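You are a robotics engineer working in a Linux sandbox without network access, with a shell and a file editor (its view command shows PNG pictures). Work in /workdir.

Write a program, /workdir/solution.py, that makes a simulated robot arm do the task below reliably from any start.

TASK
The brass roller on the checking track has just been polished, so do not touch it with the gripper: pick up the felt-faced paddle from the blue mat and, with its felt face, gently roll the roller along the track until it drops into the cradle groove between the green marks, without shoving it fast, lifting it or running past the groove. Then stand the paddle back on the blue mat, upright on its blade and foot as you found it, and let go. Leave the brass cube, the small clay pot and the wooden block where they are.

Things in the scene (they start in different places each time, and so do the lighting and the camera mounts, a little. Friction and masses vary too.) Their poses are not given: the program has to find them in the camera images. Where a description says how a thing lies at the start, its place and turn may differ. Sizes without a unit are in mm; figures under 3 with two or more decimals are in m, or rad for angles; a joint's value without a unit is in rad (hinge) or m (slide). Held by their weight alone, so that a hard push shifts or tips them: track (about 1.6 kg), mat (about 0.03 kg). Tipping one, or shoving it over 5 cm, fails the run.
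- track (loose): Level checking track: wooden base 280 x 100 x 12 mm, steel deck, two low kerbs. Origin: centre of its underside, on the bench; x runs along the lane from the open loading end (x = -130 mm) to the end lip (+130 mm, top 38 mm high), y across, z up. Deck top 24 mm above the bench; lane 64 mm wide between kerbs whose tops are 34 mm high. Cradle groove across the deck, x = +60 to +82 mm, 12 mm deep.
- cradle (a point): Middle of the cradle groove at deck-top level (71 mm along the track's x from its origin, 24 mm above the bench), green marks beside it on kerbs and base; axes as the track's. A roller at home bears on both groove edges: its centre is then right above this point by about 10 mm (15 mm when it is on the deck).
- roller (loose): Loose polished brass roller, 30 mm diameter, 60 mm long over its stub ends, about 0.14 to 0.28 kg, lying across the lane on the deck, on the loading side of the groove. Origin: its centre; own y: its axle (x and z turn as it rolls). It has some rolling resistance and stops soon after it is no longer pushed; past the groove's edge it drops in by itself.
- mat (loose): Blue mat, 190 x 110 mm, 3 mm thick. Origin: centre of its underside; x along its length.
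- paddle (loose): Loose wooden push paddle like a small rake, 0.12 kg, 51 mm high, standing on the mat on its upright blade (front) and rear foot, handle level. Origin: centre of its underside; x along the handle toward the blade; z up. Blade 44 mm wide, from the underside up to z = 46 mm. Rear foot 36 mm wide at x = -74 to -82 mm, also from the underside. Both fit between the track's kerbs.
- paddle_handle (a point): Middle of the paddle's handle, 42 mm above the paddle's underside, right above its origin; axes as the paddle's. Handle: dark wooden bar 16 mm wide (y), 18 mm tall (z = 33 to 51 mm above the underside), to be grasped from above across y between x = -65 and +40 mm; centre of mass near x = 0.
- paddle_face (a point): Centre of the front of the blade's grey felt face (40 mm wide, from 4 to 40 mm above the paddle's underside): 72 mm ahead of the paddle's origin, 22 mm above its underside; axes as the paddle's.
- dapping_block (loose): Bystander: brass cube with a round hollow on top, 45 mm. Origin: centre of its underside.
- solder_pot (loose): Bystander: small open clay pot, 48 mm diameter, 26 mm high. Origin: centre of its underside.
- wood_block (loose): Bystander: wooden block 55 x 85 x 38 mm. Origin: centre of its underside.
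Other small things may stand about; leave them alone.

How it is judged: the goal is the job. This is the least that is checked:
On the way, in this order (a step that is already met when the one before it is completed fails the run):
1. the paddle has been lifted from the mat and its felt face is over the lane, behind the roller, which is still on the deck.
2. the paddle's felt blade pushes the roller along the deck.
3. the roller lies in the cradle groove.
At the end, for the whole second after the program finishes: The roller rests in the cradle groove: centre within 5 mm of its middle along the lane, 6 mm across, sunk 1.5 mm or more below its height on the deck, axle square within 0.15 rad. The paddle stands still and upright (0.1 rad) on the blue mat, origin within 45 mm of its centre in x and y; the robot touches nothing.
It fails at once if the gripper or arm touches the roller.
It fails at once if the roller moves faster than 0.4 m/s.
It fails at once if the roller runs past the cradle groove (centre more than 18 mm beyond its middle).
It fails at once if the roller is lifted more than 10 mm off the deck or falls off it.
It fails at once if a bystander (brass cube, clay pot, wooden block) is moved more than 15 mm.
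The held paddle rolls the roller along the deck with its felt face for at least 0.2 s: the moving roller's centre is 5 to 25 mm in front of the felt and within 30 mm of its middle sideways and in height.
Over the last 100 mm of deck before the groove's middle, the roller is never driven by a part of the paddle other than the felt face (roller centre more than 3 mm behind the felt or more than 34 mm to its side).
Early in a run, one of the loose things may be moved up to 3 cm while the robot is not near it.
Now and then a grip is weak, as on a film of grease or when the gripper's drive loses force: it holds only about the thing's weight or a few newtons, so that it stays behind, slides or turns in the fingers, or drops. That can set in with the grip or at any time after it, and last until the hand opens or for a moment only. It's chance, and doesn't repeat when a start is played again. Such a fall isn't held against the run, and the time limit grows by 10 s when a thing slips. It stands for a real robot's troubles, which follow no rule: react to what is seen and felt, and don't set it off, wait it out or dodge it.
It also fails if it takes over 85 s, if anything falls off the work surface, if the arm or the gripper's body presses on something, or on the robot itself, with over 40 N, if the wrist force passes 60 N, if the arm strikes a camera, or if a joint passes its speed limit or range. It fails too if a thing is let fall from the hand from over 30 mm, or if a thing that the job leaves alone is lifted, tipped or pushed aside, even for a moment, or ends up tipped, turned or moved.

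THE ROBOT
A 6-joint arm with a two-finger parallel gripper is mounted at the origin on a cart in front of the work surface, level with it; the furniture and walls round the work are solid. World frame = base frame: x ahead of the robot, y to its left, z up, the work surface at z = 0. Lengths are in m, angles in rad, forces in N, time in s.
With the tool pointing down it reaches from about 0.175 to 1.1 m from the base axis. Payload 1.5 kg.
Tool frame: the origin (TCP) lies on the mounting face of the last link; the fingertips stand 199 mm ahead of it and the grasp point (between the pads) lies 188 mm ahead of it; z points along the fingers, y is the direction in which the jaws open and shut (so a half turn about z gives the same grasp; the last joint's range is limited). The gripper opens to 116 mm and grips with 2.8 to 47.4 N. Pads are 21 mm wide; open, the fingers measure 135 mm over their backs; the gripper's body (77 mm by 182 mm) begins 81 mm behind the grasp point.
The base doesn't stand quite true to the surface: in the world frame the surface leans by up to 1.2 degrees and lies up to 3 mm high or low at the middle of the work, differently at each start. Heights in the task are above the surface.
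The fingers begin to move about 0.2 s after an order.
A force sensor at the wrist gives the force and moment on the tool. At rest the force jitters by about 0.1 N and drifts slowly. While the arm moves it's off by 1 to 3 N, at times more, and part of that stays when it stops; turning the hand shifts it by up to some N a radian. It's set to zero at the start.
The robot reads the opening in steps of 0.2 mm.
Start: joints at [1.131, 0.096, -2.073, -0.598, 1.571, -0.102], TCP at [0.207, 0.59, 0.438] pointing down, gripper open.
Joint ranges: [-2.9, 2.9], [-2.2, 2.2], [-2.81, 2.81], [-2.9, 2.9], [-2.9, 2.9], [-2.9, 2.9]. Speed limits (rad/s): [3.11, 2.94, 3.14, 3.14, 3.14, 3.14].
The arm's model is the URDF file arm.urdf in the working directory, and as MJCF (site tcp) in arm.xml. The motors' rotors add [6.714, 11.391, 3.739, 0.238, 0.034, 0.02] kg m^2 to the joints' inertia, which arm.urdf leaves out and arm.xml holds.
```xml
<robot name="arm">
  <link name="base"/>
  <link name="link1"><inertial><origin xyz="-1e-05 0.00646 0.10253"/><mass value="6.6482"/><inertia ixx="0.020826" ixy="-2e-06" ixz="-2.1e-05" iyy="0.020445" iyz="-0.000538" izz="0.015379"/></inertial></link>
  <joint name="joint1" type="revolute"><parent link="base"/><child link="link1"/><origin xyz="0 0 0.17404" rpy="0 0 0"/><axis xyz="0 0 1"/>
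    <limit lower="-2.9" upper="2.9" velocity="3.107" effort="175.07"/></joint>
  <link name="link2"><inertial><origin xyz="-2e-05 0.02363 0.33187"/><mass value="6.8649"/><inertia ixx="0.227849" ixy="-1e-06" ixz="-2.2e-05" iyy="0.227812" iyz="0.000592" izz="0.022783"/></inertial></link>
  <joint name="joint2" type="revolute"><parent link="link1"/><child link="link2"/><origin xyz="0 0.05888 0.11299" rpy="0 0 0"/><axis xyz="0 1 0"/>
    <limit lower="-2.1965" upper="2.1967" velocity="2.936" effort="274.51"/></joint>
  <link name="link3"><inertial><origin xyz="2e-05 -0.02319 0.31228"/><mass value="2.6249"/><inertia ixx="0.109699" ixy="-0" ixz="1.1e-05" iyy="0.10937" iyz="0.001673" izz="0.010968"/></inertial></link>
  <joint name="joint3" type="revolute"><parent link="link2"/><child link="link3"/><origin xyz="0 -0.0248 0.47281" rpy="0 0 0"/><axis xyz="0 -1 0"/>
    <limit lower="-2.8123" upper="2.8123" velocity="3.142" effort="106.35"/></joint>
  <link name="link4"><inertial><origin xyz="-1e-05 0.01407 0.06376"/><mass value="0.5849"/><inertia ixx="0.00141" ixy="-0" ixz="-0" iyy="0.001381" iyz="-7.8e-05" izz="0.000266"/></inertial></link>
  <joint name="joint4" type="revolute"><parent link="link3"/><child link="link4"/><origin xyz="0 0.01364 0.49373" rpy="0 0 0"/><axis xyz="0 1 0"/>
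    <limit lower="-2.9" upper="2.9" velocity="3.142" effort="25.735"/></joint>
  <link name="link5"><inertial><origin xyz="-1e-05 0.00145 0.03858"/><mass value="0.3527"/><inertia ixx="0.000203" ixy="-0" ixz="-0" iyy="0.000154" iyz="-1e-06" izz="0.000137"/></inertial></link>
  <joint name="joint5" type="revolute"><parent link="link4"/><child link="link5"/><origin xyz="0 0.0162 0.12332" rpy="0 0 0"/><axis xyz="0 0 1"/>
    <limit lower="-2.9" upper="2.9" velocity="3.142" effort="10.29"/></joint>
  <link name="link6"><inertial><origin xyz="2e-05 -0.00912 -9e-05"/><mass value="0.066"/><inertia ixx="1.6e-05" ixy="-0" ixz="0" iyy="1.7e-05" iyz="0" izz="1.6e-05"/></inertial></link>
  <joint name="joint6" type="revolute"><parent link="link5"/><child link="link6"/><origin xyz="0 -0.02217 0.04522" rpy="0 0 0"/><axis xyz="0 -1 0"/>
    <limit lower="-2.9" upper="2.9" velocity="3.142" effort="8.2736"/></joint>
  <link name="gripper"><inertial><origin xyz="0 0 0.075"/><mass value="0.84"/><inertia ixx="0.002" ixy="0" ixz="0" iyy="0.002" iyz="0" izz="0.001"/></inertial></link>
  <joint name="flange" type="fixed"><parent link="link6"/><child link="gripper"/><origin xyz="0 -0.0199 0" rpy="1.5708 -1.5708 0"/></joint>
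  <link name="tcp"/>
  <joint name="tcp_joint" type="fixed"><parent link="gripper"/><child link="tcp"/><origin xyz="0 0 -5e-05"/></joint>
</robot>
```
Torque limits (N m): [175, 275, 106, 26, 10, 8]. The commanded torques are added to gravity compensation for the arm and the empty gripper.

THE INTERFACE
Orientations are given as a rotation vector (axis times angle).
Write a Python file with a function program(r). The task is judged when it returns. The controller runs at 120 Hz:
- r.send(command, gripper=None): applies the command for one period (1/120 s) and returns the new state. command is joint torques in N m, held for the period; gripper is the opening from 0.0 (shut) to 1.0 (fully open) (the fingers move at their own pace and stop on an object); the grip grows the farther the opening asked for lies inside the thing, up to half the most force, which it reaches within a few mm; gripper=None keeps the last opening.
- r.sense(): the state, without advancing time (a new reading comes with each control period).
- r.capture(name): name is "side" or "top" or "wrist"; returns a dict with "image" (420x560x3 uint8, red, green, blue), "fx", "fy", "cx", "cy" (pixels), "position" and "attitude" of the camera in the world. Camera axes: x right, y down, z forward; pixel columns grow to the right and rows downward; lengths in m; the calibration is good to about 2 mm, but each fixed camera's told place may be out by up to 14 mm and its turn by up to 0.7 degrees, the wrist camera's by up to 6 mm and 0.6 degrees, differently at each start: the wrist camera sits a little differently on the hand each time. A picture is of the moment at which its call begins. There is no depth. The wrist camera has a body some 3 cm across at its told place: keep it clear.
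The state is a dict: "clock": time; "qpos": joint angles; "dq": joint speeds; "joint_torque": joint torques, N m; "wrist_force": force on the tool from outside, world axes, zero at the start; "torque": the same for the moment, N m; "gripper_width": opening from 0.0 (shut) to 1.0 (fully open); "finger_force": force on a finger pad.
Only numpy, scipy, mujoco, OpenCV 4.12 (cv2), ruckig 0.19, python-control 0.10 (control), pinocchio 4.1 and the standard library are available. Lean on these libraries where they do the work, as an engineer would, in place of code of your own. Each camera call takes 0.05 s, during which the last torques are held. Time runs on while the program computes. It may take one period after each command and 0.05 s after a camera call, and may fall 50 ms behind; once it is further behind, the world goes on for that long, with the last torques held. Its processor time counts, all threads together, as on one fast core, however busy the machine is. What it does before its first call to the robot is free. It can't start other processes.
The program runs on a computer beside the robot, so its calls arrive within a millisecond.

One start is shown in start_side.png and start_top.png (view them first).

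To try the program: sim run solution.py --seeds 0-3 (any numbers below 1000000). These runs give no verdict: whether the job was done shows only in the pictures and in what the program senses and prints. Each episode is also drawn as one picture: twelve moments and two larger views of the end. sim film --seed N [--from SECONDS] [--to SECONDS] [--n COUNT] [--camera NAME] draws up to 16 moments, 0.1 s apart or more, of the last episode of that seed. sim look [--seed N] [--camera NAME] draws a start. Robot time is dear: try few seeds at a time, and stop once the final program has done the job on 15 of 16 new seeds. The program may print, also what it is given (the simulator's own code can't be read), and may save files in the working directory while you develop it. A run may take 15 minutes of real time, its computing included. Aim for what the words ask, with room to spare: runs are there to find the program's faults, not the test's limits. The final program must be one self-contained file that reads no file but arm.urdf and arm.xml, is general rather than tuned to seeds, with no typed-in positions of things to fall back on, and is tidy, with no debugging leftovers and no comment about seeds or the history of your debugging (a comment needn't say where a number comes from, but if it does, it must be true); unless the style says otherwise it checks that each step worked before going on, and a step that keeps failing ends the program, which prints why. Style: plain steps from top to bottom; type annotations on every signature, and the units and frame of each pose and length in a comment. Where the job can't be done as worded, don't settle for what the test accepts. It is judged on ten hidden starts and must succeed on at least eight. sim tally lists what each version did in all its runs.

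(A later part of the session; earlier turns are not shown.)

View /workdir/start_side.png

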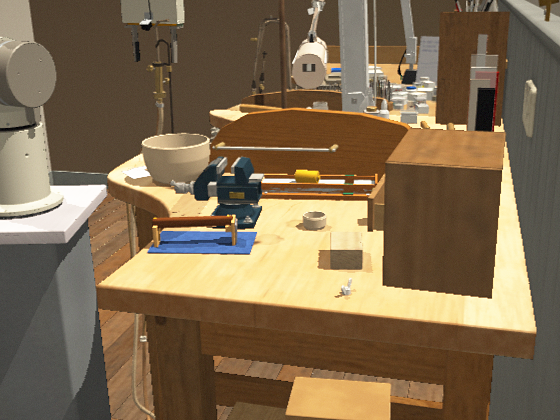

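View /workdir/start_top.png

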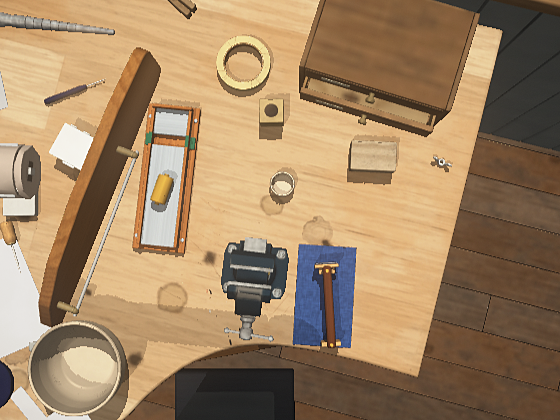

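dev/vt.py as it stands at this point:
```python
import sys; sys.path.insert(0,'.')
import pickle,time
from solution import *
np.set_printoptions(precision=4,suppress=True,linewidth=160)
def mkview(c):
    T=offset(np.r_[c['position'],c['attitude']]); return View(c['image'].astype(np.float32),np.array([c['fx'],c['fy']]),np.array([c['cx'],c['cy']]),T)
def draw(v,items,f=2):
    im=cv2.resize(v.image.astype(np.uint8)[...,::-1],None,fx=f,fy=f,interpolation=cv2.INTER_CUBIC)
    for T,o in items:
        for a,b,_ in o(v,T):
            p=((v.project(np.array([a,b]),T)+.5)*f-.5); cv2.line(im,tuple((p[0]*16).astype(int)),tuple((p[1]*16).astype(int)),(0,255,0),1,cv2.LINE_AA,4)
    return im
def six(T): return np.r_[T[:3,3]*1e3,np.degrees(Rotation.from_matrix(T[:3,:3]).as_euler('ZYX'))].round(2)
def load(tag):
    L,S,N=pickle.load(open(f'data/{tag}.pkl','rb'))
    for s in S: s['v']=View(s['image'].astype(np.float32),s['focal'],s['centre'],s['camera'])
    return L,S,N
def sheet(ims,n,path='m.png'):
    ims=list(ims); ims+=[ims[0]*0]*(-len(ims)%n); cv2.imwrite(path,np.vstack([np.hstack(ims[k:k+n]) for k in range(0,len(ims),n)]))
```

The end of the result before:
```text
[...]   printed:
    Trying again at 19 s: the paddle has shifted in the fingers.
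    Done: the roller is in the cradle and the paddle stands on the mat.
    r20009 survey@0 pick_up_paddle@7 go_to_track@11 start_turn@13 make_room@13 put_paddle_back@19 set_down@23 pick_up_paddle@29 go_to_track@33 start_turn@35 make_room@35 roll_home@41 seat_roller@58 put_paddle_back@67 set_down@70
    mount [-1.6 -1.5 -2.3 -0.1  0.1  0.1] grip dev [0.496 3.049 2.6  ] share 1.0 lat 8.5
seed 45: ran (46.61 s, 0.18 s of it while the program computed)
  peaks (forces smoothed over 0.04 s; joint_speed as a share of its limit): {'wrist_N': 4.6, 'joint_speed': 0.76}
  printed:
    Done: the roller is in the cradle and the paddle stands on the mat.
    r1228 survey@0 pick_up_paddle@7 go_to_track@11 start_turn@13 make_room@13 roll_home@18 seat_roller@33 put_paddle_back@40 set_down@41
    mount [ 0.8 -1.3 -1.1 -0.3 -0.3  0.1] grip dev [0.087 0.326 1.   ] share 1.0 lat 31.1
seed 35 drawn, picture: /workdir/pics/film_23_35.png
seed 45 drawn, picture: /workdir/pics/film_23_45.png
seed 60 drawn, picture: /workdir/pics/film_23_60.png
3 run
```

```bash
cd /workdir && for t in r36886 r20009 r1228; do echo == $t; cat data/$t.txt; done; cat > dev/t27.py <<'E'
from vt import *
L,S,N=load('r20009'); G=np.array(N['g']); print(G[G[:,0]<21]); T=N['track']
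for i in range(np.searchsorted(L[:,0],15),np.searchsorted(L[:,0],19.5),12): print(L[i,0].round(2),(L[i,13:16]@T[:3,:3]).round(1),(L[i,16:19]@T[:3,:3]).round(2),L[i,19:21].round(3),six(inverse(T)@pose(*L[i,21:27])))
E
python dev/t27.py
```

```text
== r36886
0.0 >> survey
7.5 >> pick_up_paddle
13.6 >> go_to_track
16.9 >> start_turn
16.9 >> make_room
19.3 [-40.8  14.3  36.    5.9   0.   -0. ] R -8.4 3.5 0.2 rel [ 31.  -14.1   3. ] F [-0.7  0.2 -1.3]
20.0 [-38.9  21.3  36.    5.9   0.   -0. ] R -6.6 9.8 0.2 rel [ 31.  -14.8   3. ] F [-0.6  0.2 -1.1]
20.6 [-37.1  25.7  36.    5.9   0.   -0. ] R -4.7 13.7 1.0 rel [ 31.  -15.3   3. ] F [-0.7  0.  -1.3]
21.0 [-42.   25.2  36.    5.9   0.   -0. ] R -4.6 13.6 1.0 rel [ 36.  -15.3   3. ] F [-0.4 -0.  -1.2]
22.3 [-26.6  42.5  36.   -4.    0.    0. ] R -2.5 13.1 -4.2 rel [ 26.1 -27.6   3. ] F [-0.5  0.1 -1.4]
22.8 [-21.9  43.8  36.   -9.2   0.    0. ] R 3.2 12.2 -8.9 rel [ 29.8 -27.2   3. ] F [-0.6  0.1 -1.3]
23.4 [-13.6  44.3  36.  -13.9   0.    0. ] R 4.4 10.7 -17.1 rel [ 25.5 -28.3   3. ] F [-0.6  0.  -1.2]
24.1 [ -7.7  45.   36.  -22.1   0.    0. ] R 6.4 10.0 -22.3 rel [ 26.2 -27.1   3. ] F [-0.8 -0.  -1.4]
24.6 [ -2.5  45.2  36.  -27.3  -0.    0. ] R 8.3 9.0 -27.3 rel [ 26.2 -27.1   3. ] F [-0.6  0.3 -1.4]
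24.9 [  1.3  45.6  36.  -28.    0.   -0. ] R 10.2 8.0 -31.5 rel [ 25.5 -29.    3. ] F [-0.6  0.3 -1.2]
25.3 [  4.5  45.8  36.  -28.    0.   -0. ] R 13.3 6.0 -35.5 rel [ 26.4 -30.9   3. ] F [-0.5  0.2 -1.4]
25.3 >> roll_home
29.3 [-19.    1.6  29.   18.6  33.   -0. ] R 17.8 6.8 -37.9 rel [25.2 -6.8 28.3] F [-0.6 -0.3 -1. ]
30.1 [-13.7   1.7  29.   20.1  33.    0. ] R 21.1 6.2 -44.1 rel [23.2 -7.7 27. ] F [-0.6 -0.1 -0.6]
31.2 [-3.8  1.5 29.  17.9 20.  -0. ] R 24.6 5.2 -48.9 rel [23.1 -5.2 19. ] F [-0.5 -0.1 -1.1]
32.3 [-3.5  1.8 29.  21.1 33.   0. ] R 28.0 5.4 -54.6 rel [20.3 -7.9 25.1] F [-0.5 -0.1 -0.9]
33.4 [ 5.6  1.3 29.  15.4 20.  -0. ] R 31.5 4.8 -60.0 rel [20.9 -3.5 18.2] F [-0.3 -0.1 -1.2]
34.3 [ 9.2  0.9 29.  10.  20.  -0. ] R 35.0 4.7 -64.1 rel [21.1 -0.7 18.3] F [-0.6 -0.2 -1.1]
35.1 [12.6  0.5 29.   5.9 20.  -0. ] R 38.1 5.0 -68.4 rel [20.8  1.8 18.2] F [-0.2  0.  -1.1]
36.2 [20.6  0.3 29.   1.6 20.   0. ] R 44.9 5.2 -74.6 rel [19.6  4.3 17.8] F [-0.4 -0.2 -1.2]
37.1 [28.9 -0.  29.  -0.  20.   0. ] R 52.4 6.1 -79.3 rel [18.6  6.1 17.4] F [-0.3 -0.2 -1.2]
37.7 [37.8  0.  29.  -0.  20.  -0. ] R 62.6 7.1 -82.1 rel [19.9  7.1 17.7] F [-0.2 -0.1 -1.1]
39.0 [47.2  0.  29.   0.   0.  -0. ] R 69.9 5.5 -89.0 rel [22.7  5.5  6.3] F [-0.2 -0.2 -1.2]
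39.0 >> seat_roller
40.4 >> put_paddle_back
42.6 >> set_down
== r20009
0.0 >> survey
7.4 >> pick_up_paddle
11.4 >> go_to_track
13.4 >> start_turn
13.4 >> make_room
15.8 [-110.4  -22.9   36.     6.2    0.     0. ] R -84.1 0.2 12.0 rel [28.6 20.1  3. ] F [-0.4  0.  -1.1]
16.7 [-110.2  -23.6   36.     6.2    0.     0. ] R -83.7 -1.8 12.0 rel [28.7 18.8  3. ] F [-0.2  0.2 -1. ]
17.6 [-109.7  -25.6   36.     6.2    0.     0. ] R -83.2 -3.7 11.9 rel [28.7 18.9  3. ] F [-0.1  0.1 -1. ]
17.9 [-114.7  -26.2   36.     6.2    0.     0. ] R -83.2 -3.7 11.9 rel [33.7 19.   3. ] F [-0.3  0.2 -1.2]
19.2 >> put_paddle_back
22.8 >> set_down
28.9 >> pick_up_paddle
32.6 >> go_to_track
34.5 >> start_turn
34.5 >> make_room
36.8 [-107.3  -26.3   36.     8.2    0.     0. ] R -80.6 -6.9 14.5 rel [29.2 15.3  3. ] F [-0.2 -0.4 -0.9]
37.1 [-112.2  -27.    36.     8.2    0.     0. ] R -80.8 -6.9 14.3 rel [34.  15.4  3. ] F [-0.2  0.3 -1.3]
38.3 [-96.2 -41.1  36.   14.    0.    0. ] R -79.3 -6.2 18.4 rel [24.8 29.7  3. ] F [-0.3 -0.1 -1.1]
38.6 [-93.7 -41.7  36.   14.    0.    0. ] R -77.6 -5.5 22.1 rel [24.4 31.2  3. ] F [-0.2 -0.1 -1.4]
39.0 [-90.8 -42.3  36.   14.    0.    0. ] R -76.0 -5.0 25.3 rel [23.4 32.5  3. ] F [-0.2 -0.1 -1.5]
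39.3 [-88.3 -42.8  36.   14.    0.    0. ] R -74.4 -4.4 28.5 rel [22.8 33.9  3. ] F [-0.3 -0.2 -1.3]
39.6 [-85.6 -43.   36.   14.    0.    0. ] R -72.8 -3.8 31.7 rel [21.9 35.   3. ] F [-0.3 -0.2 -1.2]
39.9 [-82.9 -43.3  36.   14.    0.    0. ] R -71.3 -2.8 34.1 rel [21.1 36.5  3. ] F [-0.1 -0.1 -1.2]
40.2 [-80.9 -43.   36.   14.    0.    0. ] R -70.1 -1.8 36.2 rel [20.5 37.4  3. ] F [-0.2 -0.  -1. ]
40.5 [-80.  -42.7  36.   14.    0.    0. ] R -69.6 -1.2 36.7 rel [20.2 37.7  3. ] F [-0.3 -0.1 -1.2]
40.7 [-79.6 -42.4  36.   14.    0.    0. ] R -69.3 -0.7 37.1 rel [20.1 37.9  3. ] F [-0.4 -0.1 -1.2]
40.9 [-79.4 -42.   36.   14.    0.    0. ] R -69.2 -0.2 37.3 rel [20.  38.1  3. ] F [-0.3 -0.2 -1.3]
41.1 [-79.3 -41.6  36.   14.    0.    0. ] R -69.1 -0.0 37.4 rel [19.9 37.9  3. ] F [-0.3 -0.2 -1.3]
41.3 [-79.3 -41.4  36.   14.    0.    0. ] R -69.1 0.2 37.6 rel [19.9 37.9  3. ] F [-0.4 -0.1 -1.4]
41.3 >> roll_home
46.0 [-97.4  -2.7  29.  -32.7  20.    0. ] R -62.7 -5.8 38.0 rel [25.7 16.2 20. ] F [ 0.   0.  -1.1]
46.6 [-87.4  -2.6  29.  -32.   20.    0. ] R -58.3 -6.2 40.8 rel [21.6 12.4 18.5] F [-0.3  0.3 -1. ]
47.4 [-82.1  -2.4  29.  -29.2  20.    0. ] R -54.7 -5.4 47.9 rel [20.4 10.8 18.1] F [-0.1 -0.  -1.4]
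48.4 [-77.7  -1.9  29.  -22.1  20.    0. ] R -51.0 -5.1 54.1 rel [20.9  7.1 18.3] F [-0.2  0.3 -1.2]
49.3 [-73.5  -1.4  29.  -15.9  20.    0. ] R -47.3 -4.7 60.0 rel [21.   4.  18.3] F [-0.1 -0.1 -1.1]
50.2 [-69.6  -0.9  29.  -10.   20.    0. ] R -43.6 -4.9 64.8 rel [21.3  0.6 18.4] F [-0.4  0.1 -1.2]
51.1 [-66.   -0.5  29.   -5.2  20.    0. ] R -40.4 -5.2 69.0 rel [20.9 -2.4 18.2] F [ 0.   0.1 -1.1]
52.1 [-58.   -0.2  29.   -1.   20.    0. ] R -33.5 -5.9 75.3 rel [19.7 -5.3 17.8] F [-0.   0.1 -1.1]
52.7 [-49.2  -0.   29.   -0.   20.    0. ] R -25.8 -6.5 79.5 rel [18.6 -6.5 17.4] F [ 0.   0.2 -1.1]
54.1 [-19.9   0.   29.    0.   20.    0. ] R 2.2 -7.7 86.4 rel [17.4 -7.7 17. ] F [ 0.2  0.  -1.3]
56.4 [15.6  0.  29.   0.   0.   0. ] R 32.8 -8.1 88.6 rel [17.1 -8.1 10. ] F [ 0.1 -0.2 -1.2]
57.9 [46.4  0.  29.  -0.   0.   0. ] R 64.0 -8.5 -89.8 rel [17.7 -8.5  9.4] F [-0.2  0.1 -1.3]
58.3 [52. -0. 29.  0.  0.  0.] R 73.2 -5.6 88.4 rel [21.2 -5.6  7.1] F [-0.2  0.1 -1.3]
58.3 >> seat_roller
67.3 >> put_paddle_back
69.5 >> set_down
== r1228
0.0 >> survey
7.4 >> pick_up_paddle
11.5 >> go_to_track
13.0 >> start_turn
13.0 >> make_room
15.3 [-58.2 -25.7  36.    8.4  -0.   -0. ] R -29.4 -8.0 14.6 rel [31.  13.3  3. ] F [-0.3 -0.3 -1.1]
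15.7 [-63.1 -26.4  36.    8.4  -0.   -0. ] R -29.4 -8.2 14.6 rel [36.1 13.2  3. ] F [-0.2 -0.4 -1.1]
16.9 [-44.  -42.2  36.   16.    0.    0. ] R -27.8 -7.4 18.7 rel [25.2 29.   3. ] F [-0.4 -0.3 -1.2]
17.3 [-41.3 -42.9  36.   16.    0.    0. ] R -26.1 -6.8 22.4 rel [24.6 30.5  3. ] F [-0.2 -0.6 -1.1]
17.5 [-40.2 -43.4  36.   16.    0.    0. ] R -25.4 -6.8 24.0 rel [24.3 31.1  3. ] F [-0.1 -0.1 -1.1]
17.5 >> roll_home
21.2 [-53.4  -3.6  31.7 -46.1  20.    7. ] R -21.7 -9.2 25.0 rel [21.9 20.7 13.3] F [-0.5  0.2 -1.1]
22.2 [-48.1  -3.5  29.  -45.   20.   -0. ] R -16.2 -7.0 32.7 rel [20.1 20.1 18. ] F [-0.3 -0.1 -1.1]
23.1 [-41.6  -3.   29.  -37.3  20.   -0. ] R -12.4 -5.2 41.7 rel [19.6 15.9 17.8] F [-0.4 -0.3 -1.2]
24.1 [-36.6  -2.4  29.  -28.3  20.   -0. ] R -8.9 -4.4 49.7 rel [20.4 11.3 18.1] F [-0.2 -0.2 -1. ]
25.1 [-32.1  -1.7  29.  -20.3  20.    0. ] R -5.1 -4.1 55.7 rel [21.1  7.1 18.3] F [-0.4 -0.2 -1.3]
26.0 [-27.8  -1.2  29.  -14.3  20.    0. ] R -1.5 -3.7 61.2 rel [21.1  4.1 18.3] F [ 0.  -0.3 -1.3]
26.9 [-24.   -0.8  29.   -8.8  20.   -0. ] R 2.4 -4.0 65.3 rel [21.6  0.8 18.5] F [-0.  -0.2 -1.1]
27.8 [-20.   -0.4  29.   -4.7  20.   -0. ] R 5.7 -4.2 69.9 rel [20.9 -1.7 18.2] F [-0.2 -0.2 -1. ]
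28.9 [-12.   -0.   29.   -0.1  20.   -0. ] R 12.7 -4.6 76.0 rel [19.7 -4.6 17.8] F [-0.1 -0.2 -1.2]
29.4 [-2.8  0.  29.   0.  20.  -0. ] R 20.5 -5.2 80.5 rel [18.4 -5.2 17.4] F [-0.  -0.1 -1. ]
31.7 [31.4  0.  29.  -0.   0.  -0. ] R 48.2 -6.0 87.7 rel [16.8 -6.  10. ] F [-0.  -0.2 -1. ]
32.5 [46.  0. 29. -0.  0. -0.] R 70.0 -3.2 89.0 rel [24.  -3.2  6.2] F [ 0.1 -0.2 -1.2]
32.5 >> seat_roller
39.6 >> put_paddle_back
41.4 >> set_down
[[10.0167  0.0894  0.3223 -0.6     1.    ]
 [10.45   -0.0707 -0.3332  0.4     1.    ]
 [11.4     0.0108 -0.1224  0.2     1.    ]
 [13.45   -0.1944 -0.3342  1.2     1.    ]
 [14.2667 -0.0533  0.0401  0.2     1.    ]
 [14.9417 -0.1608 -0.2164  1.      1.    ]
 [15.775  -0.1881 -0.5807  1.5     1.    ]
 [16.6917 -0.1582  0.019   0.7     1.    ]
 [17.5583 -0.0993  0.1748  0.2     1.    ]
 [17.925  -0.0923  0.0086  0.2     1.    ]
 [19.1667 -0.4962 -3.0489  2.6     1.    ]]
15.0 [ 0.2  0.  -1.1] [-0.02 -0.    0.  ] [ 0.137 14.597] [-117.47  -14.69   36.      5.66    0.     -0.  ]
15.1 [-0.7  0.6 -1.5] [-0.01  0.02  0.  ] [ 0.137 14.598] [-116.05  -14.72   36.      5.66    0.     -0.  ]
15.2 [ 0.5 -0.  -1.4] [-0.03 -0.04  0.  ] [ 0.137 14.597] [-113.23  -14.79   36.      5.66    0.     -0.  ]
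15.3 [-0.1  0.3 -1.3] [-0.02  0.   -0.  ] [ 0.137 14.598] [-112.51  -14.81   36.      5.66    0.     -0.  ]
15.4 [-0.5  0.1 -1. ] [-0.03 -0.01 -0.  ] [ 0.137 14.597] [-112.02  -16.27   36.      5.66    0.     -0.  ]
15.5 [-0.  -0.4 -0.7] [-0.02 -0.   -0.  ] [ 0.137 14.597] [-111.23  -18.6    36.      5.66    0.     -0.  ]
15.6 [-0.   0.5 -0.4] [-0.02  0.    0.  ] [ 0.137 14.598] [-110.44  -20.94   36.      5.66    0.     -0.  ]
15.7 [-0.4 -0.1 -1.2] [-0.06  0.03  0.  ] [ 0.137 14.597] [-109.94  -22.43   36.      5.66    0.     -0.  ]
15.85 [-0.5 -0.  -1.3] [-0.04  0.04 -0.  ] [ 0.137 14.597] [-109.95  -22.41   36.      5.66    0.     -0.  ]
15.95 [ 0.8 -0.3 -0.7] [-0.02  0.    0.  ] [ 0.137 14.598] [-110.57  -20.63   36.      5.66    0.     -0.  ]
16.05 [-0.1  0.4 -1.3] [-0.03 -0.01  0.  ] [ 0.137 14.597] [-111.55  -17.84   36.      5.66    0.     -0.  ]
16.15 [-0.4  0.5 -1. ] [ 0.01 -0.01 -0.01] [ 0.137 14.597] [-112.31  -15.67   36.      5.66    0.     -0.  ]
16.25 [-0.5  0.8 -0.9] [0.01 0.   0.  ] [ 0.137 14.597] [-112.29  -15.73   36.      5.66    0.     -0.  ]
16.35 [-0.1  0.2 -1.2] [-0.01 -0.01  0.  ] [ 0.137 14.597] [-111.6   -17.77   36.      5.66    0.     -0.  ]
16.45 [-0.4 -0.3 -1.1] [-0.01 -0.01  0.  ] [ 0.137 14.597] [-110.81  -20.11   36.      5.66    0.     -0.  ]
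16.55 [-0.6  0.4 -0.9] [-0.04 -0.01 -0.01] [ 0.137 14.597] [-110.03  -22.42   36.      5.66    0.     -0.  ]
16.65 [ 0.1 -0.1 -1. ] [-0.03 -0.01  0.  ] [ 0.137 14.597] [-109.78  -23.17   36.      5.66    0.     -0.  ]
16.8 [ 0.3 -0.4 -0.8] [-0.05 -0.05  0.  ] [ 0.137 14.597] [-109.9   -22.86   36.      5.66    0.     -0.  ]
16.9 [ 0.2 -0.2 -1.2] [-0.03 -0.02 -0.01] [ 0.137 14.598] [-110.82  -20.46   36.      5.66    0.     -0.  ]
17.0 [ 0.2  0.6 -1.5] [ 0.01 -0.   -0.  ] [ 0.137 14.598] [-111.77  -17.96   36.      5.66    0.      0.  ]
17.1 [ 0.   0.5 -1.1] [ 0.03 -0.01  0.01] [ 0.137 14.597] [-111.91  -17.61   36.      5.66    0.      0.  ]
17.2 [-0.1  0.1 -0.7] [-0.01 -0.01  0.  ] [ 0.137 14.597] [-111.31  -19.39   36.      5.66    0.      0.  ]
17.3 [-0.4 -0.1 -1.4] [-0.02 -0.01  0.01] [ 0.137 14.598] [-110.52  -21.73   36.      5.66    0.      0.  ]
17.4 [ 0.1  0.4 -1.1] [-0.01 -0.02  0.01] [ 0.137 14.597] [-109.73  -24.07   36.      5.66    0.      0.  ]
17.5 [-0.2  0.2 -1.1] [ 0.   -0.02 -0.  ] [ 0.137 14.597] [-109.36  -25.18   36.      5.66    0.      0.  ]
17.65 [ 0.5  0.2 -1.3] [-0.01 -0.06  0.  ] [ 0.137 14.597] [-109.5   -25.19   36.      5.66    0.      0.  ]
17.75 [-0.4 -0.1 -1.1] [-0.01  0.02  0.  ] [ 0.137 14.598] [-112.25  -25.47   36.      5.66    0.      0.  ]
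17.85 [-0.7  0.5 -0.9] [-0.02  0.03  0.  ] [ 0.137 14.597] [-114.32  -25.67   36.      5.66    0.      0.  ]
18.0 [-0.3  0.3 -0.9] [-0.02 -0.    0.  ] [ 0.137 14.598] [-114.33  -25.68   36.      5.67   -0.     -0.  ]
18.1 [-0.7  0.9 -1.3] [ 0.04  0.02 -0.  ] [ 0.137 14.598] [-113.93  -26.55   36.      6.4    -0.     -0.  ]
18.2 [ 0.8  0.3 -1.6] [-0.01  0.01 -0.  ] [ 0.137 14.597] [-112.47  -29.77   36.      9.12   -0.     -0.  ]
18.3 [-0.4  0.6 -1.5] [-0.05 -0.01  0.  ] [ 0.137 14.597] [-110.61  -33.86   36.     12.57   -0.     -0.  ]
18.4 [ 0.7 -0.6 -1.3] [-0.07 -0.02  0.01] [ 0.137 14.597] [-109.3   -36.73   36.     15.     -0.     -0.  ]
18.5 [-0.3  0.2 -1.2] [-0.02  0.01  0.  ] [ 0.137 14.598] [-109.04  -37.31   36.     15.49   -0.     -0.  ]
18.6 [-0.7 -0.2 -1.2] [-0.03  0.04  0.  ] [ 0.137 14.598] [-108.21  -37.15   36.     15.49    0.      0.  ]
18.7 [-0.1  0.2 -1.3] [-0.02 -0.   -0.  ] [ 0.137 14.597] [-104.68  -36.43   36.     15.49    0.      0.  ]
18.8 [-0.3 -0.5 -1.1] [-0.04  0.01  0.  ] [ 0.137 14.598] [-102.26  -35.95   36.     15.49    0.      0.  ]
18.9 [-0.3 -0.3 -0.4] [-0.05  0.05  0.  ] [ 0.137 14.597] [-101.86  -35.97   36.     15.49    0.      0.  ]
19.0 [-0.4  0.1 -1.1] [-0.04  0.04  0.  ] [ 0.137 14.597] [-99.66 -36.26  36.    15.49   0.     0.  ]
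19.1 [-0.3 -0.4 -0.9] [-0.05  0.02  0.  ] [ 0.137 14.598] [-98.28 -36.44  36.    15.49   0.     0.  ]
19.25 [-0.3  0.1 -1.6] [-0.03  0.01  0.  ] [ 0.137 14.598] [-98.28 -36.43  36.07  15.49   0.     0.  ]
19.35 [-0.1  0.3 -2.7] [-0.02  0.01  0.  ] [ 0.137 14.597] [-98.3  -36.37  40.05  15.49   0.     0.  ]
19.45 [-0.3 -1.3 -1.4] [-0.03 -0.01 -0.  ] [ 0.137 14.597] [-98.34 -36.18  51.33  15.49   0.     0.  ]
```

```bash
cd /workdir && cat > dev/t28.py <<'E'
from vt import *
ims=[]
for tag,ts in (('r20009',(15.8,19.2,56.4,59.8,67.3)),('r36886',(37.7,40.4)),('r1228',(39.6,))):
    L,S,N=load(tag)
    for t in ts:
        s=min(S,key=lambda s:abs(s['t']-t)); T=s['track']; R=spot_roller(s['v'],T); print(tag,s['t'],R.x*1e3,R.y*1e3,R.yaw/DEGREE)
        im=draw(s['v'],[(T,track_outline),(T@R.frame(),roller_outline),(s['hand']@s['seen'],handle_outline)],2); ims.append(im[:560,380:900])
sheet(ims,4)
E
python dev/t28.py; cat dev/loc.py
```

View /workdir/m.png

```text
r20009 15.775 -84.12243412373644 0.1754190949138021 12.044249701902741
r20009 19.1667 -82.89613616765435 -4.304501470716669 14.681784578260027
r20009 56.4 32.762400132974264 -8.121553213800869 88.5888731998384
r20009 59.75 73.54152928877843 -4.814378813276648 87.32578705524026
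r20009 67.325 73.9393393015525 0.4635845081754214 89.97000999511532
r36886 37.725 62.59380819308913 7.107081139552265 -82.14107917200593
r36886 40.4083 69.93806940566193 5.306759710814152 -88.56214034779113
r1228 39.6167 70.92325345159223 -0.6858561238287653 -89.11396541961155
import mujoco,numpy as np
from scipy.spatial.transform import Rotation as Ro
class Loc:
    def __init__(s,x,y,th,md=.5,mf=.6,mk=.5,mr=.0005,stub=True,cone='elliptic',multi=True,mass=.2,seg=1,imp=10,hl=26):
        pr=lambda a,b,m,r=0:f'<pair geom1="{a}" geom2="{b}" condim="{6 if r else 3}" friction="{m} {m} .002 {r or 1e-4} {r or 1e-4}" solref=".005 1"/>'
        P=''.join(pr(f'c{i}',d,md,mr) for i in range(seg) for d in ('d1','d2'))+pr('r','k1',mk)+pr('r','k2',mk)+pr('r','felt',mf)+pr('r','blade',.5)
        if stub: P+=pr('s','felt',mf)+pr('s','blade',.5)
        C=''.join(f'<geom name="c{i}" type="cylinder" size=".015 {hl/1e3/seg}" pos="{hl/1e3*((2*i+1)/seg-1)} 0 0" euler="0 90 0" mass="0"/>' for i in range(seg))
        xml=f'''<mujoco><option timestep=".001" cone="{cone}" impratio="{imp}" integrator="implicitfast"><flag multiccd="{'enable' if multi else 'disable'}"/></option>
<default><geom contype="0" conaffinity="0"/></default><worldbody>
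<geom name="d1" type="box" size=".095 .038 .006" pos="-.035 0 -.006"/><geom name="d2" type="box" size=".024 .038 .006" pos=".106 0 -.006"/>
<geom name="k1" type="box" size=".13 .003 .005" pos="0 .035 .005"/><geom name="k2" type="box" size=".13 .003 .005" pos="0 -.035 .005"/>
<body pos="{x/1e3} {y/1e3} .015" euler="0 0 {th}"><freejoint/><geom name="r" type="cylinder" size=".015 .026" euler="0 90 0" mass="{mass}"/><geom name="s" type="cylinder" size=".0045 .03" euler="0 90 0" mass="0.001"/>{C}</body>
<body><joint type="slide" axis="1 0 0" armature="1000"/><joint type="slide" axis="0 1 0" armature="1000"/><joint type="slide" axis="0 0 1" armature="1000"/><joint axis="0 0 1" armature="100"/><joint axis="0 1 0" armature="100"/>
<geom name="felt" type="box" size=".001 .02 .018" pos="-.001 0 .022" mass=".001"/><geom name="blade" type="box" size=".003 .022 .023" pos="-.005 0 .023" mass=".001"/></body>
</worldbody><contact>{P}</contact></mujoco>'''
        s.m=mujoco.MjModel.from_xml_string(xml); s.d=mujoco.MjData(s.m); s.d.qpos[9]=.2; s.p=np.array([0,0,200.,0,0]); s.wood=0; s.bl=s.m.geom('blade').id; s.vmax=0
        mujoco.mj_step(s.m,s.d,100)
    U=np.array([1e-3,1e-3,1e-3,np.pi/180,np.pi/180])
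    def put(s,p): s.p=np.r_[p,0][:5].astype(float); s.d.qpos[7:]=s.p*s.U; s.d.qvel[6:]=0
    def go(s,p,v=25):
        p=np.r_[p,0][:5].astype(float); T=max(np.linalg.norm((p-s.p)[:3])/v,np.abs(p-s.p)[3:].max()/30,.02); n=int(T*100)
        for i in range(n):
            s.d.qpos[7:]=(s.p+(p-s.p)*i/n)*s.U; s.d.qvel[6:]=(p-s.p)*s.U/(n*.01); mujoco.mj_step(s.m,s.d,10)
            s.vmax=max(s.vmax,np.linalg.norm(s.d.qvel[:3]))
            if (s.d.contact.geom==s.bl).any(): s.wood+=1
        s.put(p); mujoco.mj_step(s.m,s.d,100)
    def st(s):
        a=s.d.xmat[1].reshape(3,3)[:,0]; return s.d.qpos[0]*1e3,s.d.qpos[1]*1e3,np.degrees(np.arctan2(a[1],a[0]))
    def z(s): return s.d.qpos[2]*1e3
def u(a): a=np.radians(a); return np.array([np.cos(a),np.sin(a)])
VAR=[dict(md=.3,mf=.3),dict(md=.3,mf=.8),dict(md=.6,mf=.3),dict(md=.6,mf=.6),dict(md=.8,mf=.9,mk=.8),dict(md=.6,mf=.6,mr=.0015),dict(md=.6,mf=.6,cone='pyramidal'),dict(md=.6,mf=.6,multi=False)]
ENS=[dict(md=.6,mf=.3,mk=.5,mr=.0003,hl=15),dict(md=.3,mf=.3,mk=.3,mr=.0005,hl=15),dict(md=.8,mf=.2,mk=.6,mr=.0005,hl=15),dict(md=.5,mf=.5,mk=.5,mr=.0005,hl=15),dict(md=.5,mf=.3,mk=.5,mr=.0005,seg=3)]
def support(th,psi,pitch):
    "distance from roller centre to a touching face, and the contact point"
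    f=np.r_[u(psi)*np.cos(np.radians(pitch)),-np.sin(np.radians(pitch))]; a=np.r_[u(th),0]; k=f@a; r=f-k*a; n=np.linalg.norm(r)+1e-9
    return f,max(26*abs(k)+15*n,30*abs(k)+4.5*n),-26*np.sign(k)*a-15*r/n
```

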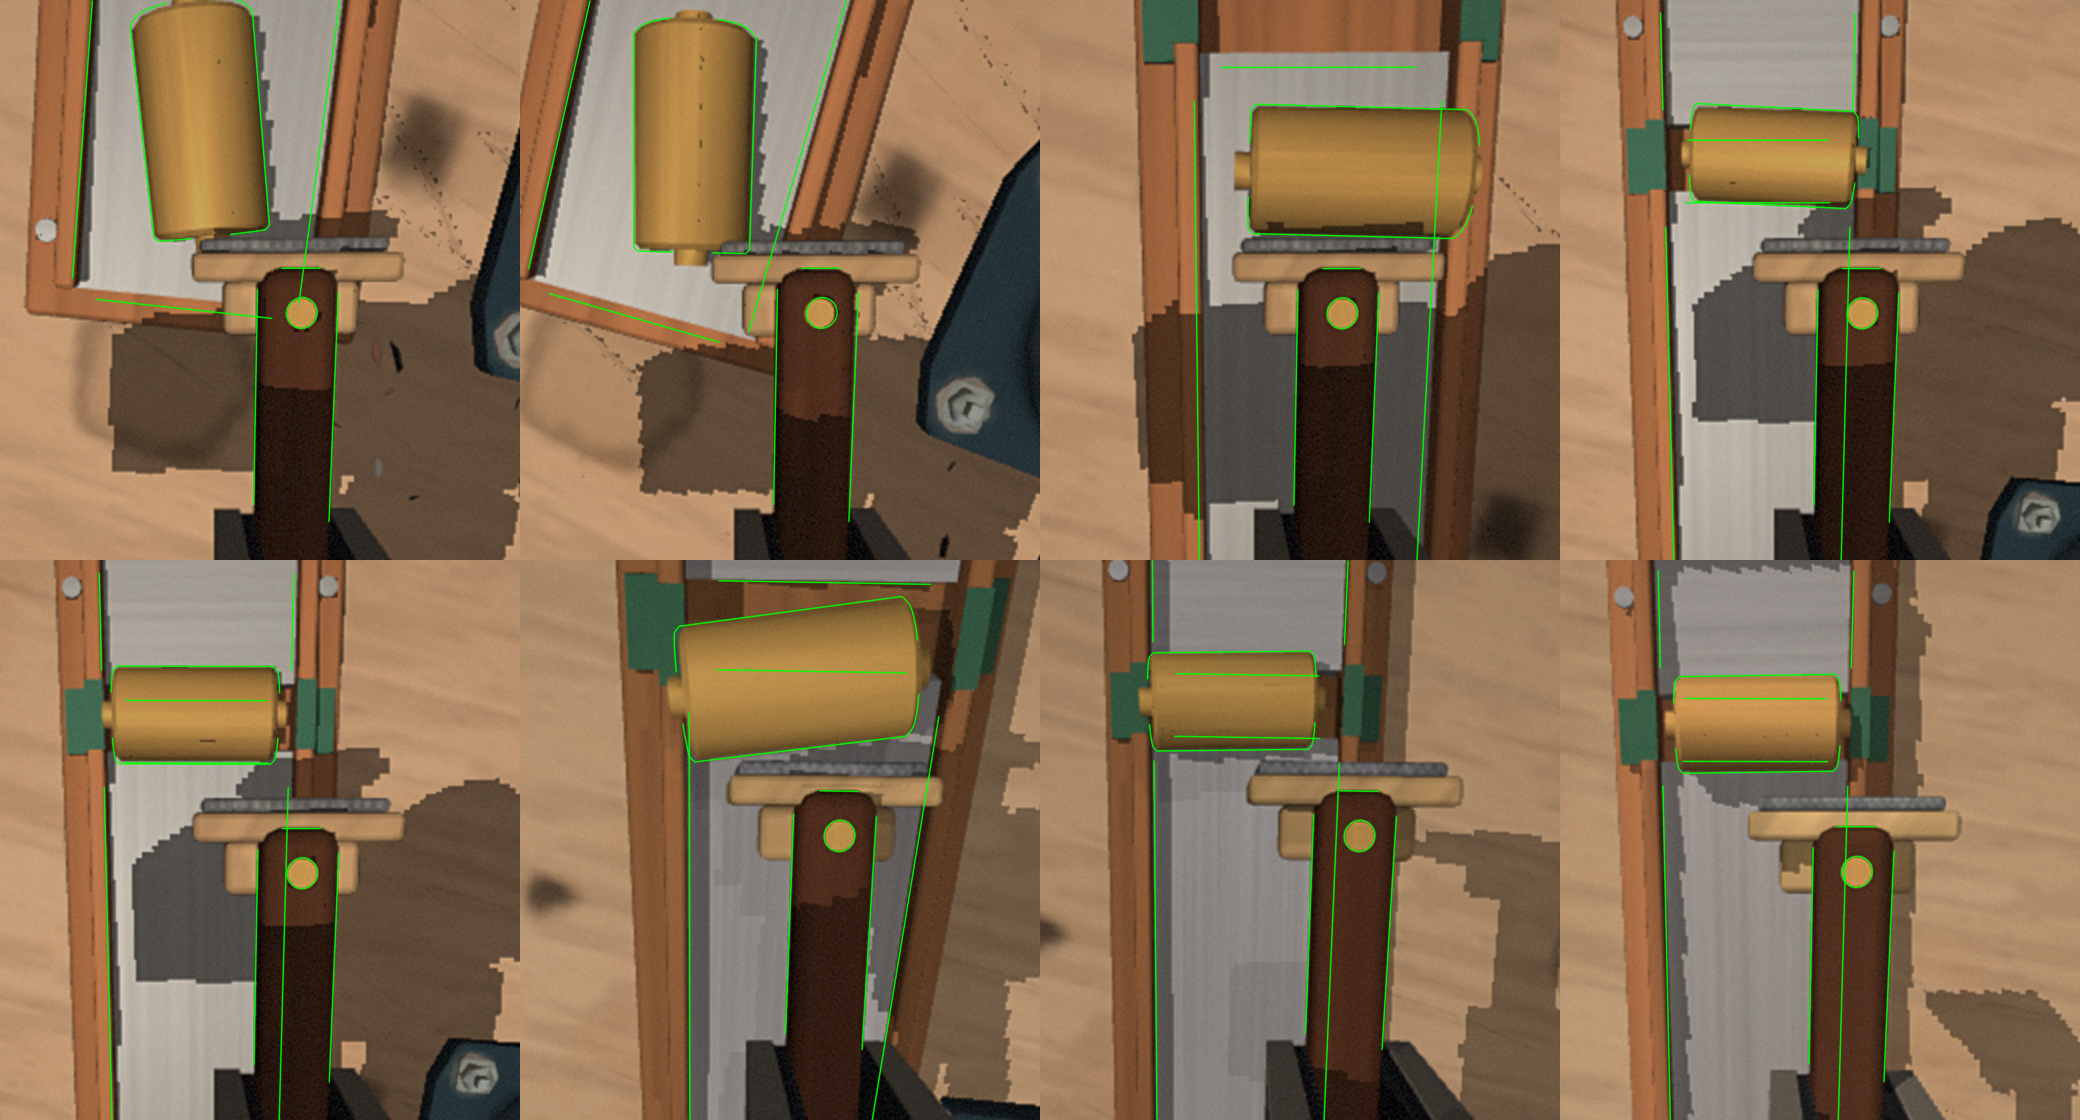

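```bash
cd /workdir && cat > dev/t29.py <<'E'
from vt import *
for tag in 'r20009 r36886 r1228 r84455 r98534 r31639 r40226 r12883 r7575 r54879 r39650'.split():
    L,S,N=load(tag); V=[s['v'] for s in S]; m,T,M=calibrate(V[1],V[2:5],spot_track(V[0])); tops=[s['v'] for s in S if s['name']=='top']
    print(tag,'final vs calib',six(inverse(T)@N['track'])[[0,1,3]],'top moved',six(inverse(spot_track(tops[0]))@spot_track(tops[1]))[[0,1,3]], 'mat',six(inverse(spot_mat(tops[0]))@M)[[0,1,3]])
    H=[s for s in S if 'seen' in s]; o=[]
    for s in H[3::max(1,len(H)//6)]:
        F,sh=fit_pose([s['v']],T,track_outline,[.005,.005,.003,0,0,.02],(10,4,2))
        if sh>.3: o.append(np.r_[six(inverse(T)@F)[:4],sh].round(1))
    print('    ',*o)
    if tag=='r20009':
        v1=replace(V[1],camera=V[1].camera@m); ims=[draw(v1,[(T,track_outline)],1)]+[draw(replace(v,camera=v.camera@m),[(M,mat_outline)],1) for v in V[2:5]]+[draw(H[3]['v'],[(T,track_outline)],1),draw(H[3]['v'],[(H[4]['track'],track_outline)],1)]
sheet(ims,3)
E
python dev/t29.py
```

View /workdir/m.png

```text
r20009 final vs calib [-4.33  1.72 -0.17] top moved [ 0.    0.01 -0.01] mat [1.17 3.25 0.09]
     [-3.9  1.  -8.4  0.1  0.7] [-1.2  0.5 -2.2 -0.2  0.9] [-1.2  0.5 -2.4 -0.   0.9] [-0.6  1.1 -1.4  0.   0.8] [-0.4 -0.2 -1.6 -0.3  0.6]
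r36886 final vs calib [-0.07 -0.98 -0.15] top moved [-0.01  0.02 -0.  ] mat [-15.6   -4.06  -0.28]
     [ 0.6 -0.7  3.6  0.1  0.8] [-0.5 -0.2  1.9  0.   0.8] [0.1 0.4 1.9 0.1 0.9] [2.3 0.2 2.1 0.2 0.8] [2.7 0.3 2.2 0.2 0.8] [0.5 0.1 2.  0.1 0.6]
r1228 final vs calib [-0.17 -0.5  -0.72] top moved [ 0.08 -0.01  0.01] mat [-9.91 15.23  0.11]
     [ 0.4 -0.1  3.8 -0.3  0.8] [-0.4 -0.8  0.1  0.   0.9] [ 0.5 -0.4  0.9 -0.   0.9] [-0.2 -0.6  0.3  0.   0.8] [-0.2 -1.   0.   0.   0.6] [-3.2 -0.4 -4.9 -0.3  0.6]
r84455 final vs calib [-0.26 -0.02  0.01] top moved [ 0.01 -0.02 -0.02] mat [-4.4  15.48  0.1 ]
     [-2.1 -0.5  0.1 -0.1  0.9] [-0.4 -0.3 -0.3  0.   0.9] [-0.6 -0.7 -0.2 -0.   1. ] [-1.6  0.4  0.3 -0.1  0.8] [-3.7  0.5 -7.6 -0.   0.5]
r98534 final vs calib [-0.1   1.3   0.04] top moved [-0.01 -0.02  0.01] mat [-2.15 -5.48  0.62]
     [-0.8  1.1 -0.2 -0.   0.9] [-0.8  1.2 -0.2 -0.   0.9] [-1.   1.3 -0.3 -0.   0.9] [ 0.4  0.8 -0.6 -0.1  0.7] [-2.1  1.2 -0.2 -0.   0.8]
r31639 final vs calib [-0.43  0.27  0.14] top moved [ 0.  0. -0.] mat [ 8.48 -9.61  0.23]
     [ 3.5  0.2 -1.  -0.2  0.9] [-1.4  0.1 -1.1 -0.2  0.7] [-0.6  0.1 -1.4  0.   0.8] [-3.9  0.3 -7.8 -0.   0.6]
r40226 final vs calib [-0.05  0.26  0.21] top moved [-0.  0.  0.] mat [-10.27 -10.66   0.52]
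     [-0.9  0.1 -1.1  0.   0.7] [-1.2  0.1 -1.   0.   0.9] [-1.   0.  -1.1 -0.   0.8] [-0.4 -0.2 -0.9  0.   0.6] [-0.8  0.4  0.4  0.   0.8]
r12883 final vs calib [0.05 1.02 0.54] top moved [-0.01 -0.    0.  ] mat [-4.02 -3.76  0.81]
     [-0.7  0.6 -2.1 -0.1  0.8] [-0.1  0.6 -0.8 -0.1  0.8] [-3.4  0.5 -0.7 -0.   0.6]
r7575 final vs calib [-0.49  0.13  0.19] top moved [-0.03  0.02 -0.02] mat [16.3   1.51 -0.02]
     [ 4.2 -0.4 -1.2 -0.   0.9] [-1.  -0.5 -1.  -0.   0.8] [-0.5 -0.4 -1.8  0.   0.7] [-3.6  0.3 -7.8  0.1  0.6]
r54879 final vs calib [-0.25  0.94  0.08] top moved [ 0.    0.01 -0.  ] mat [10.11  6.66  0.2 ]
     [-0.2  0.4 -0.4 -0.   0.7] [-0.9  0.2 -0.8 -0.1  0.8] [-1.1 -0.2 -0.8 -0.1  0.8] [-1.2  0.9 -0.5 -0.2  0.7] [-5.1 -0.3 10.2 -0.1  0.8]
r39650 final vs calib [ 0.35 -0.04  0.21] top moved [ 0.   -0.03 -0.  ] mat [10.88 -4.79  0.92]
     [-1.1  0.  -3.8 -0.   0.8] [-0.7 -0.3 -2.5 -0.   0.7] [-4.2 -0.7 -2.1  0.   0.6]
```

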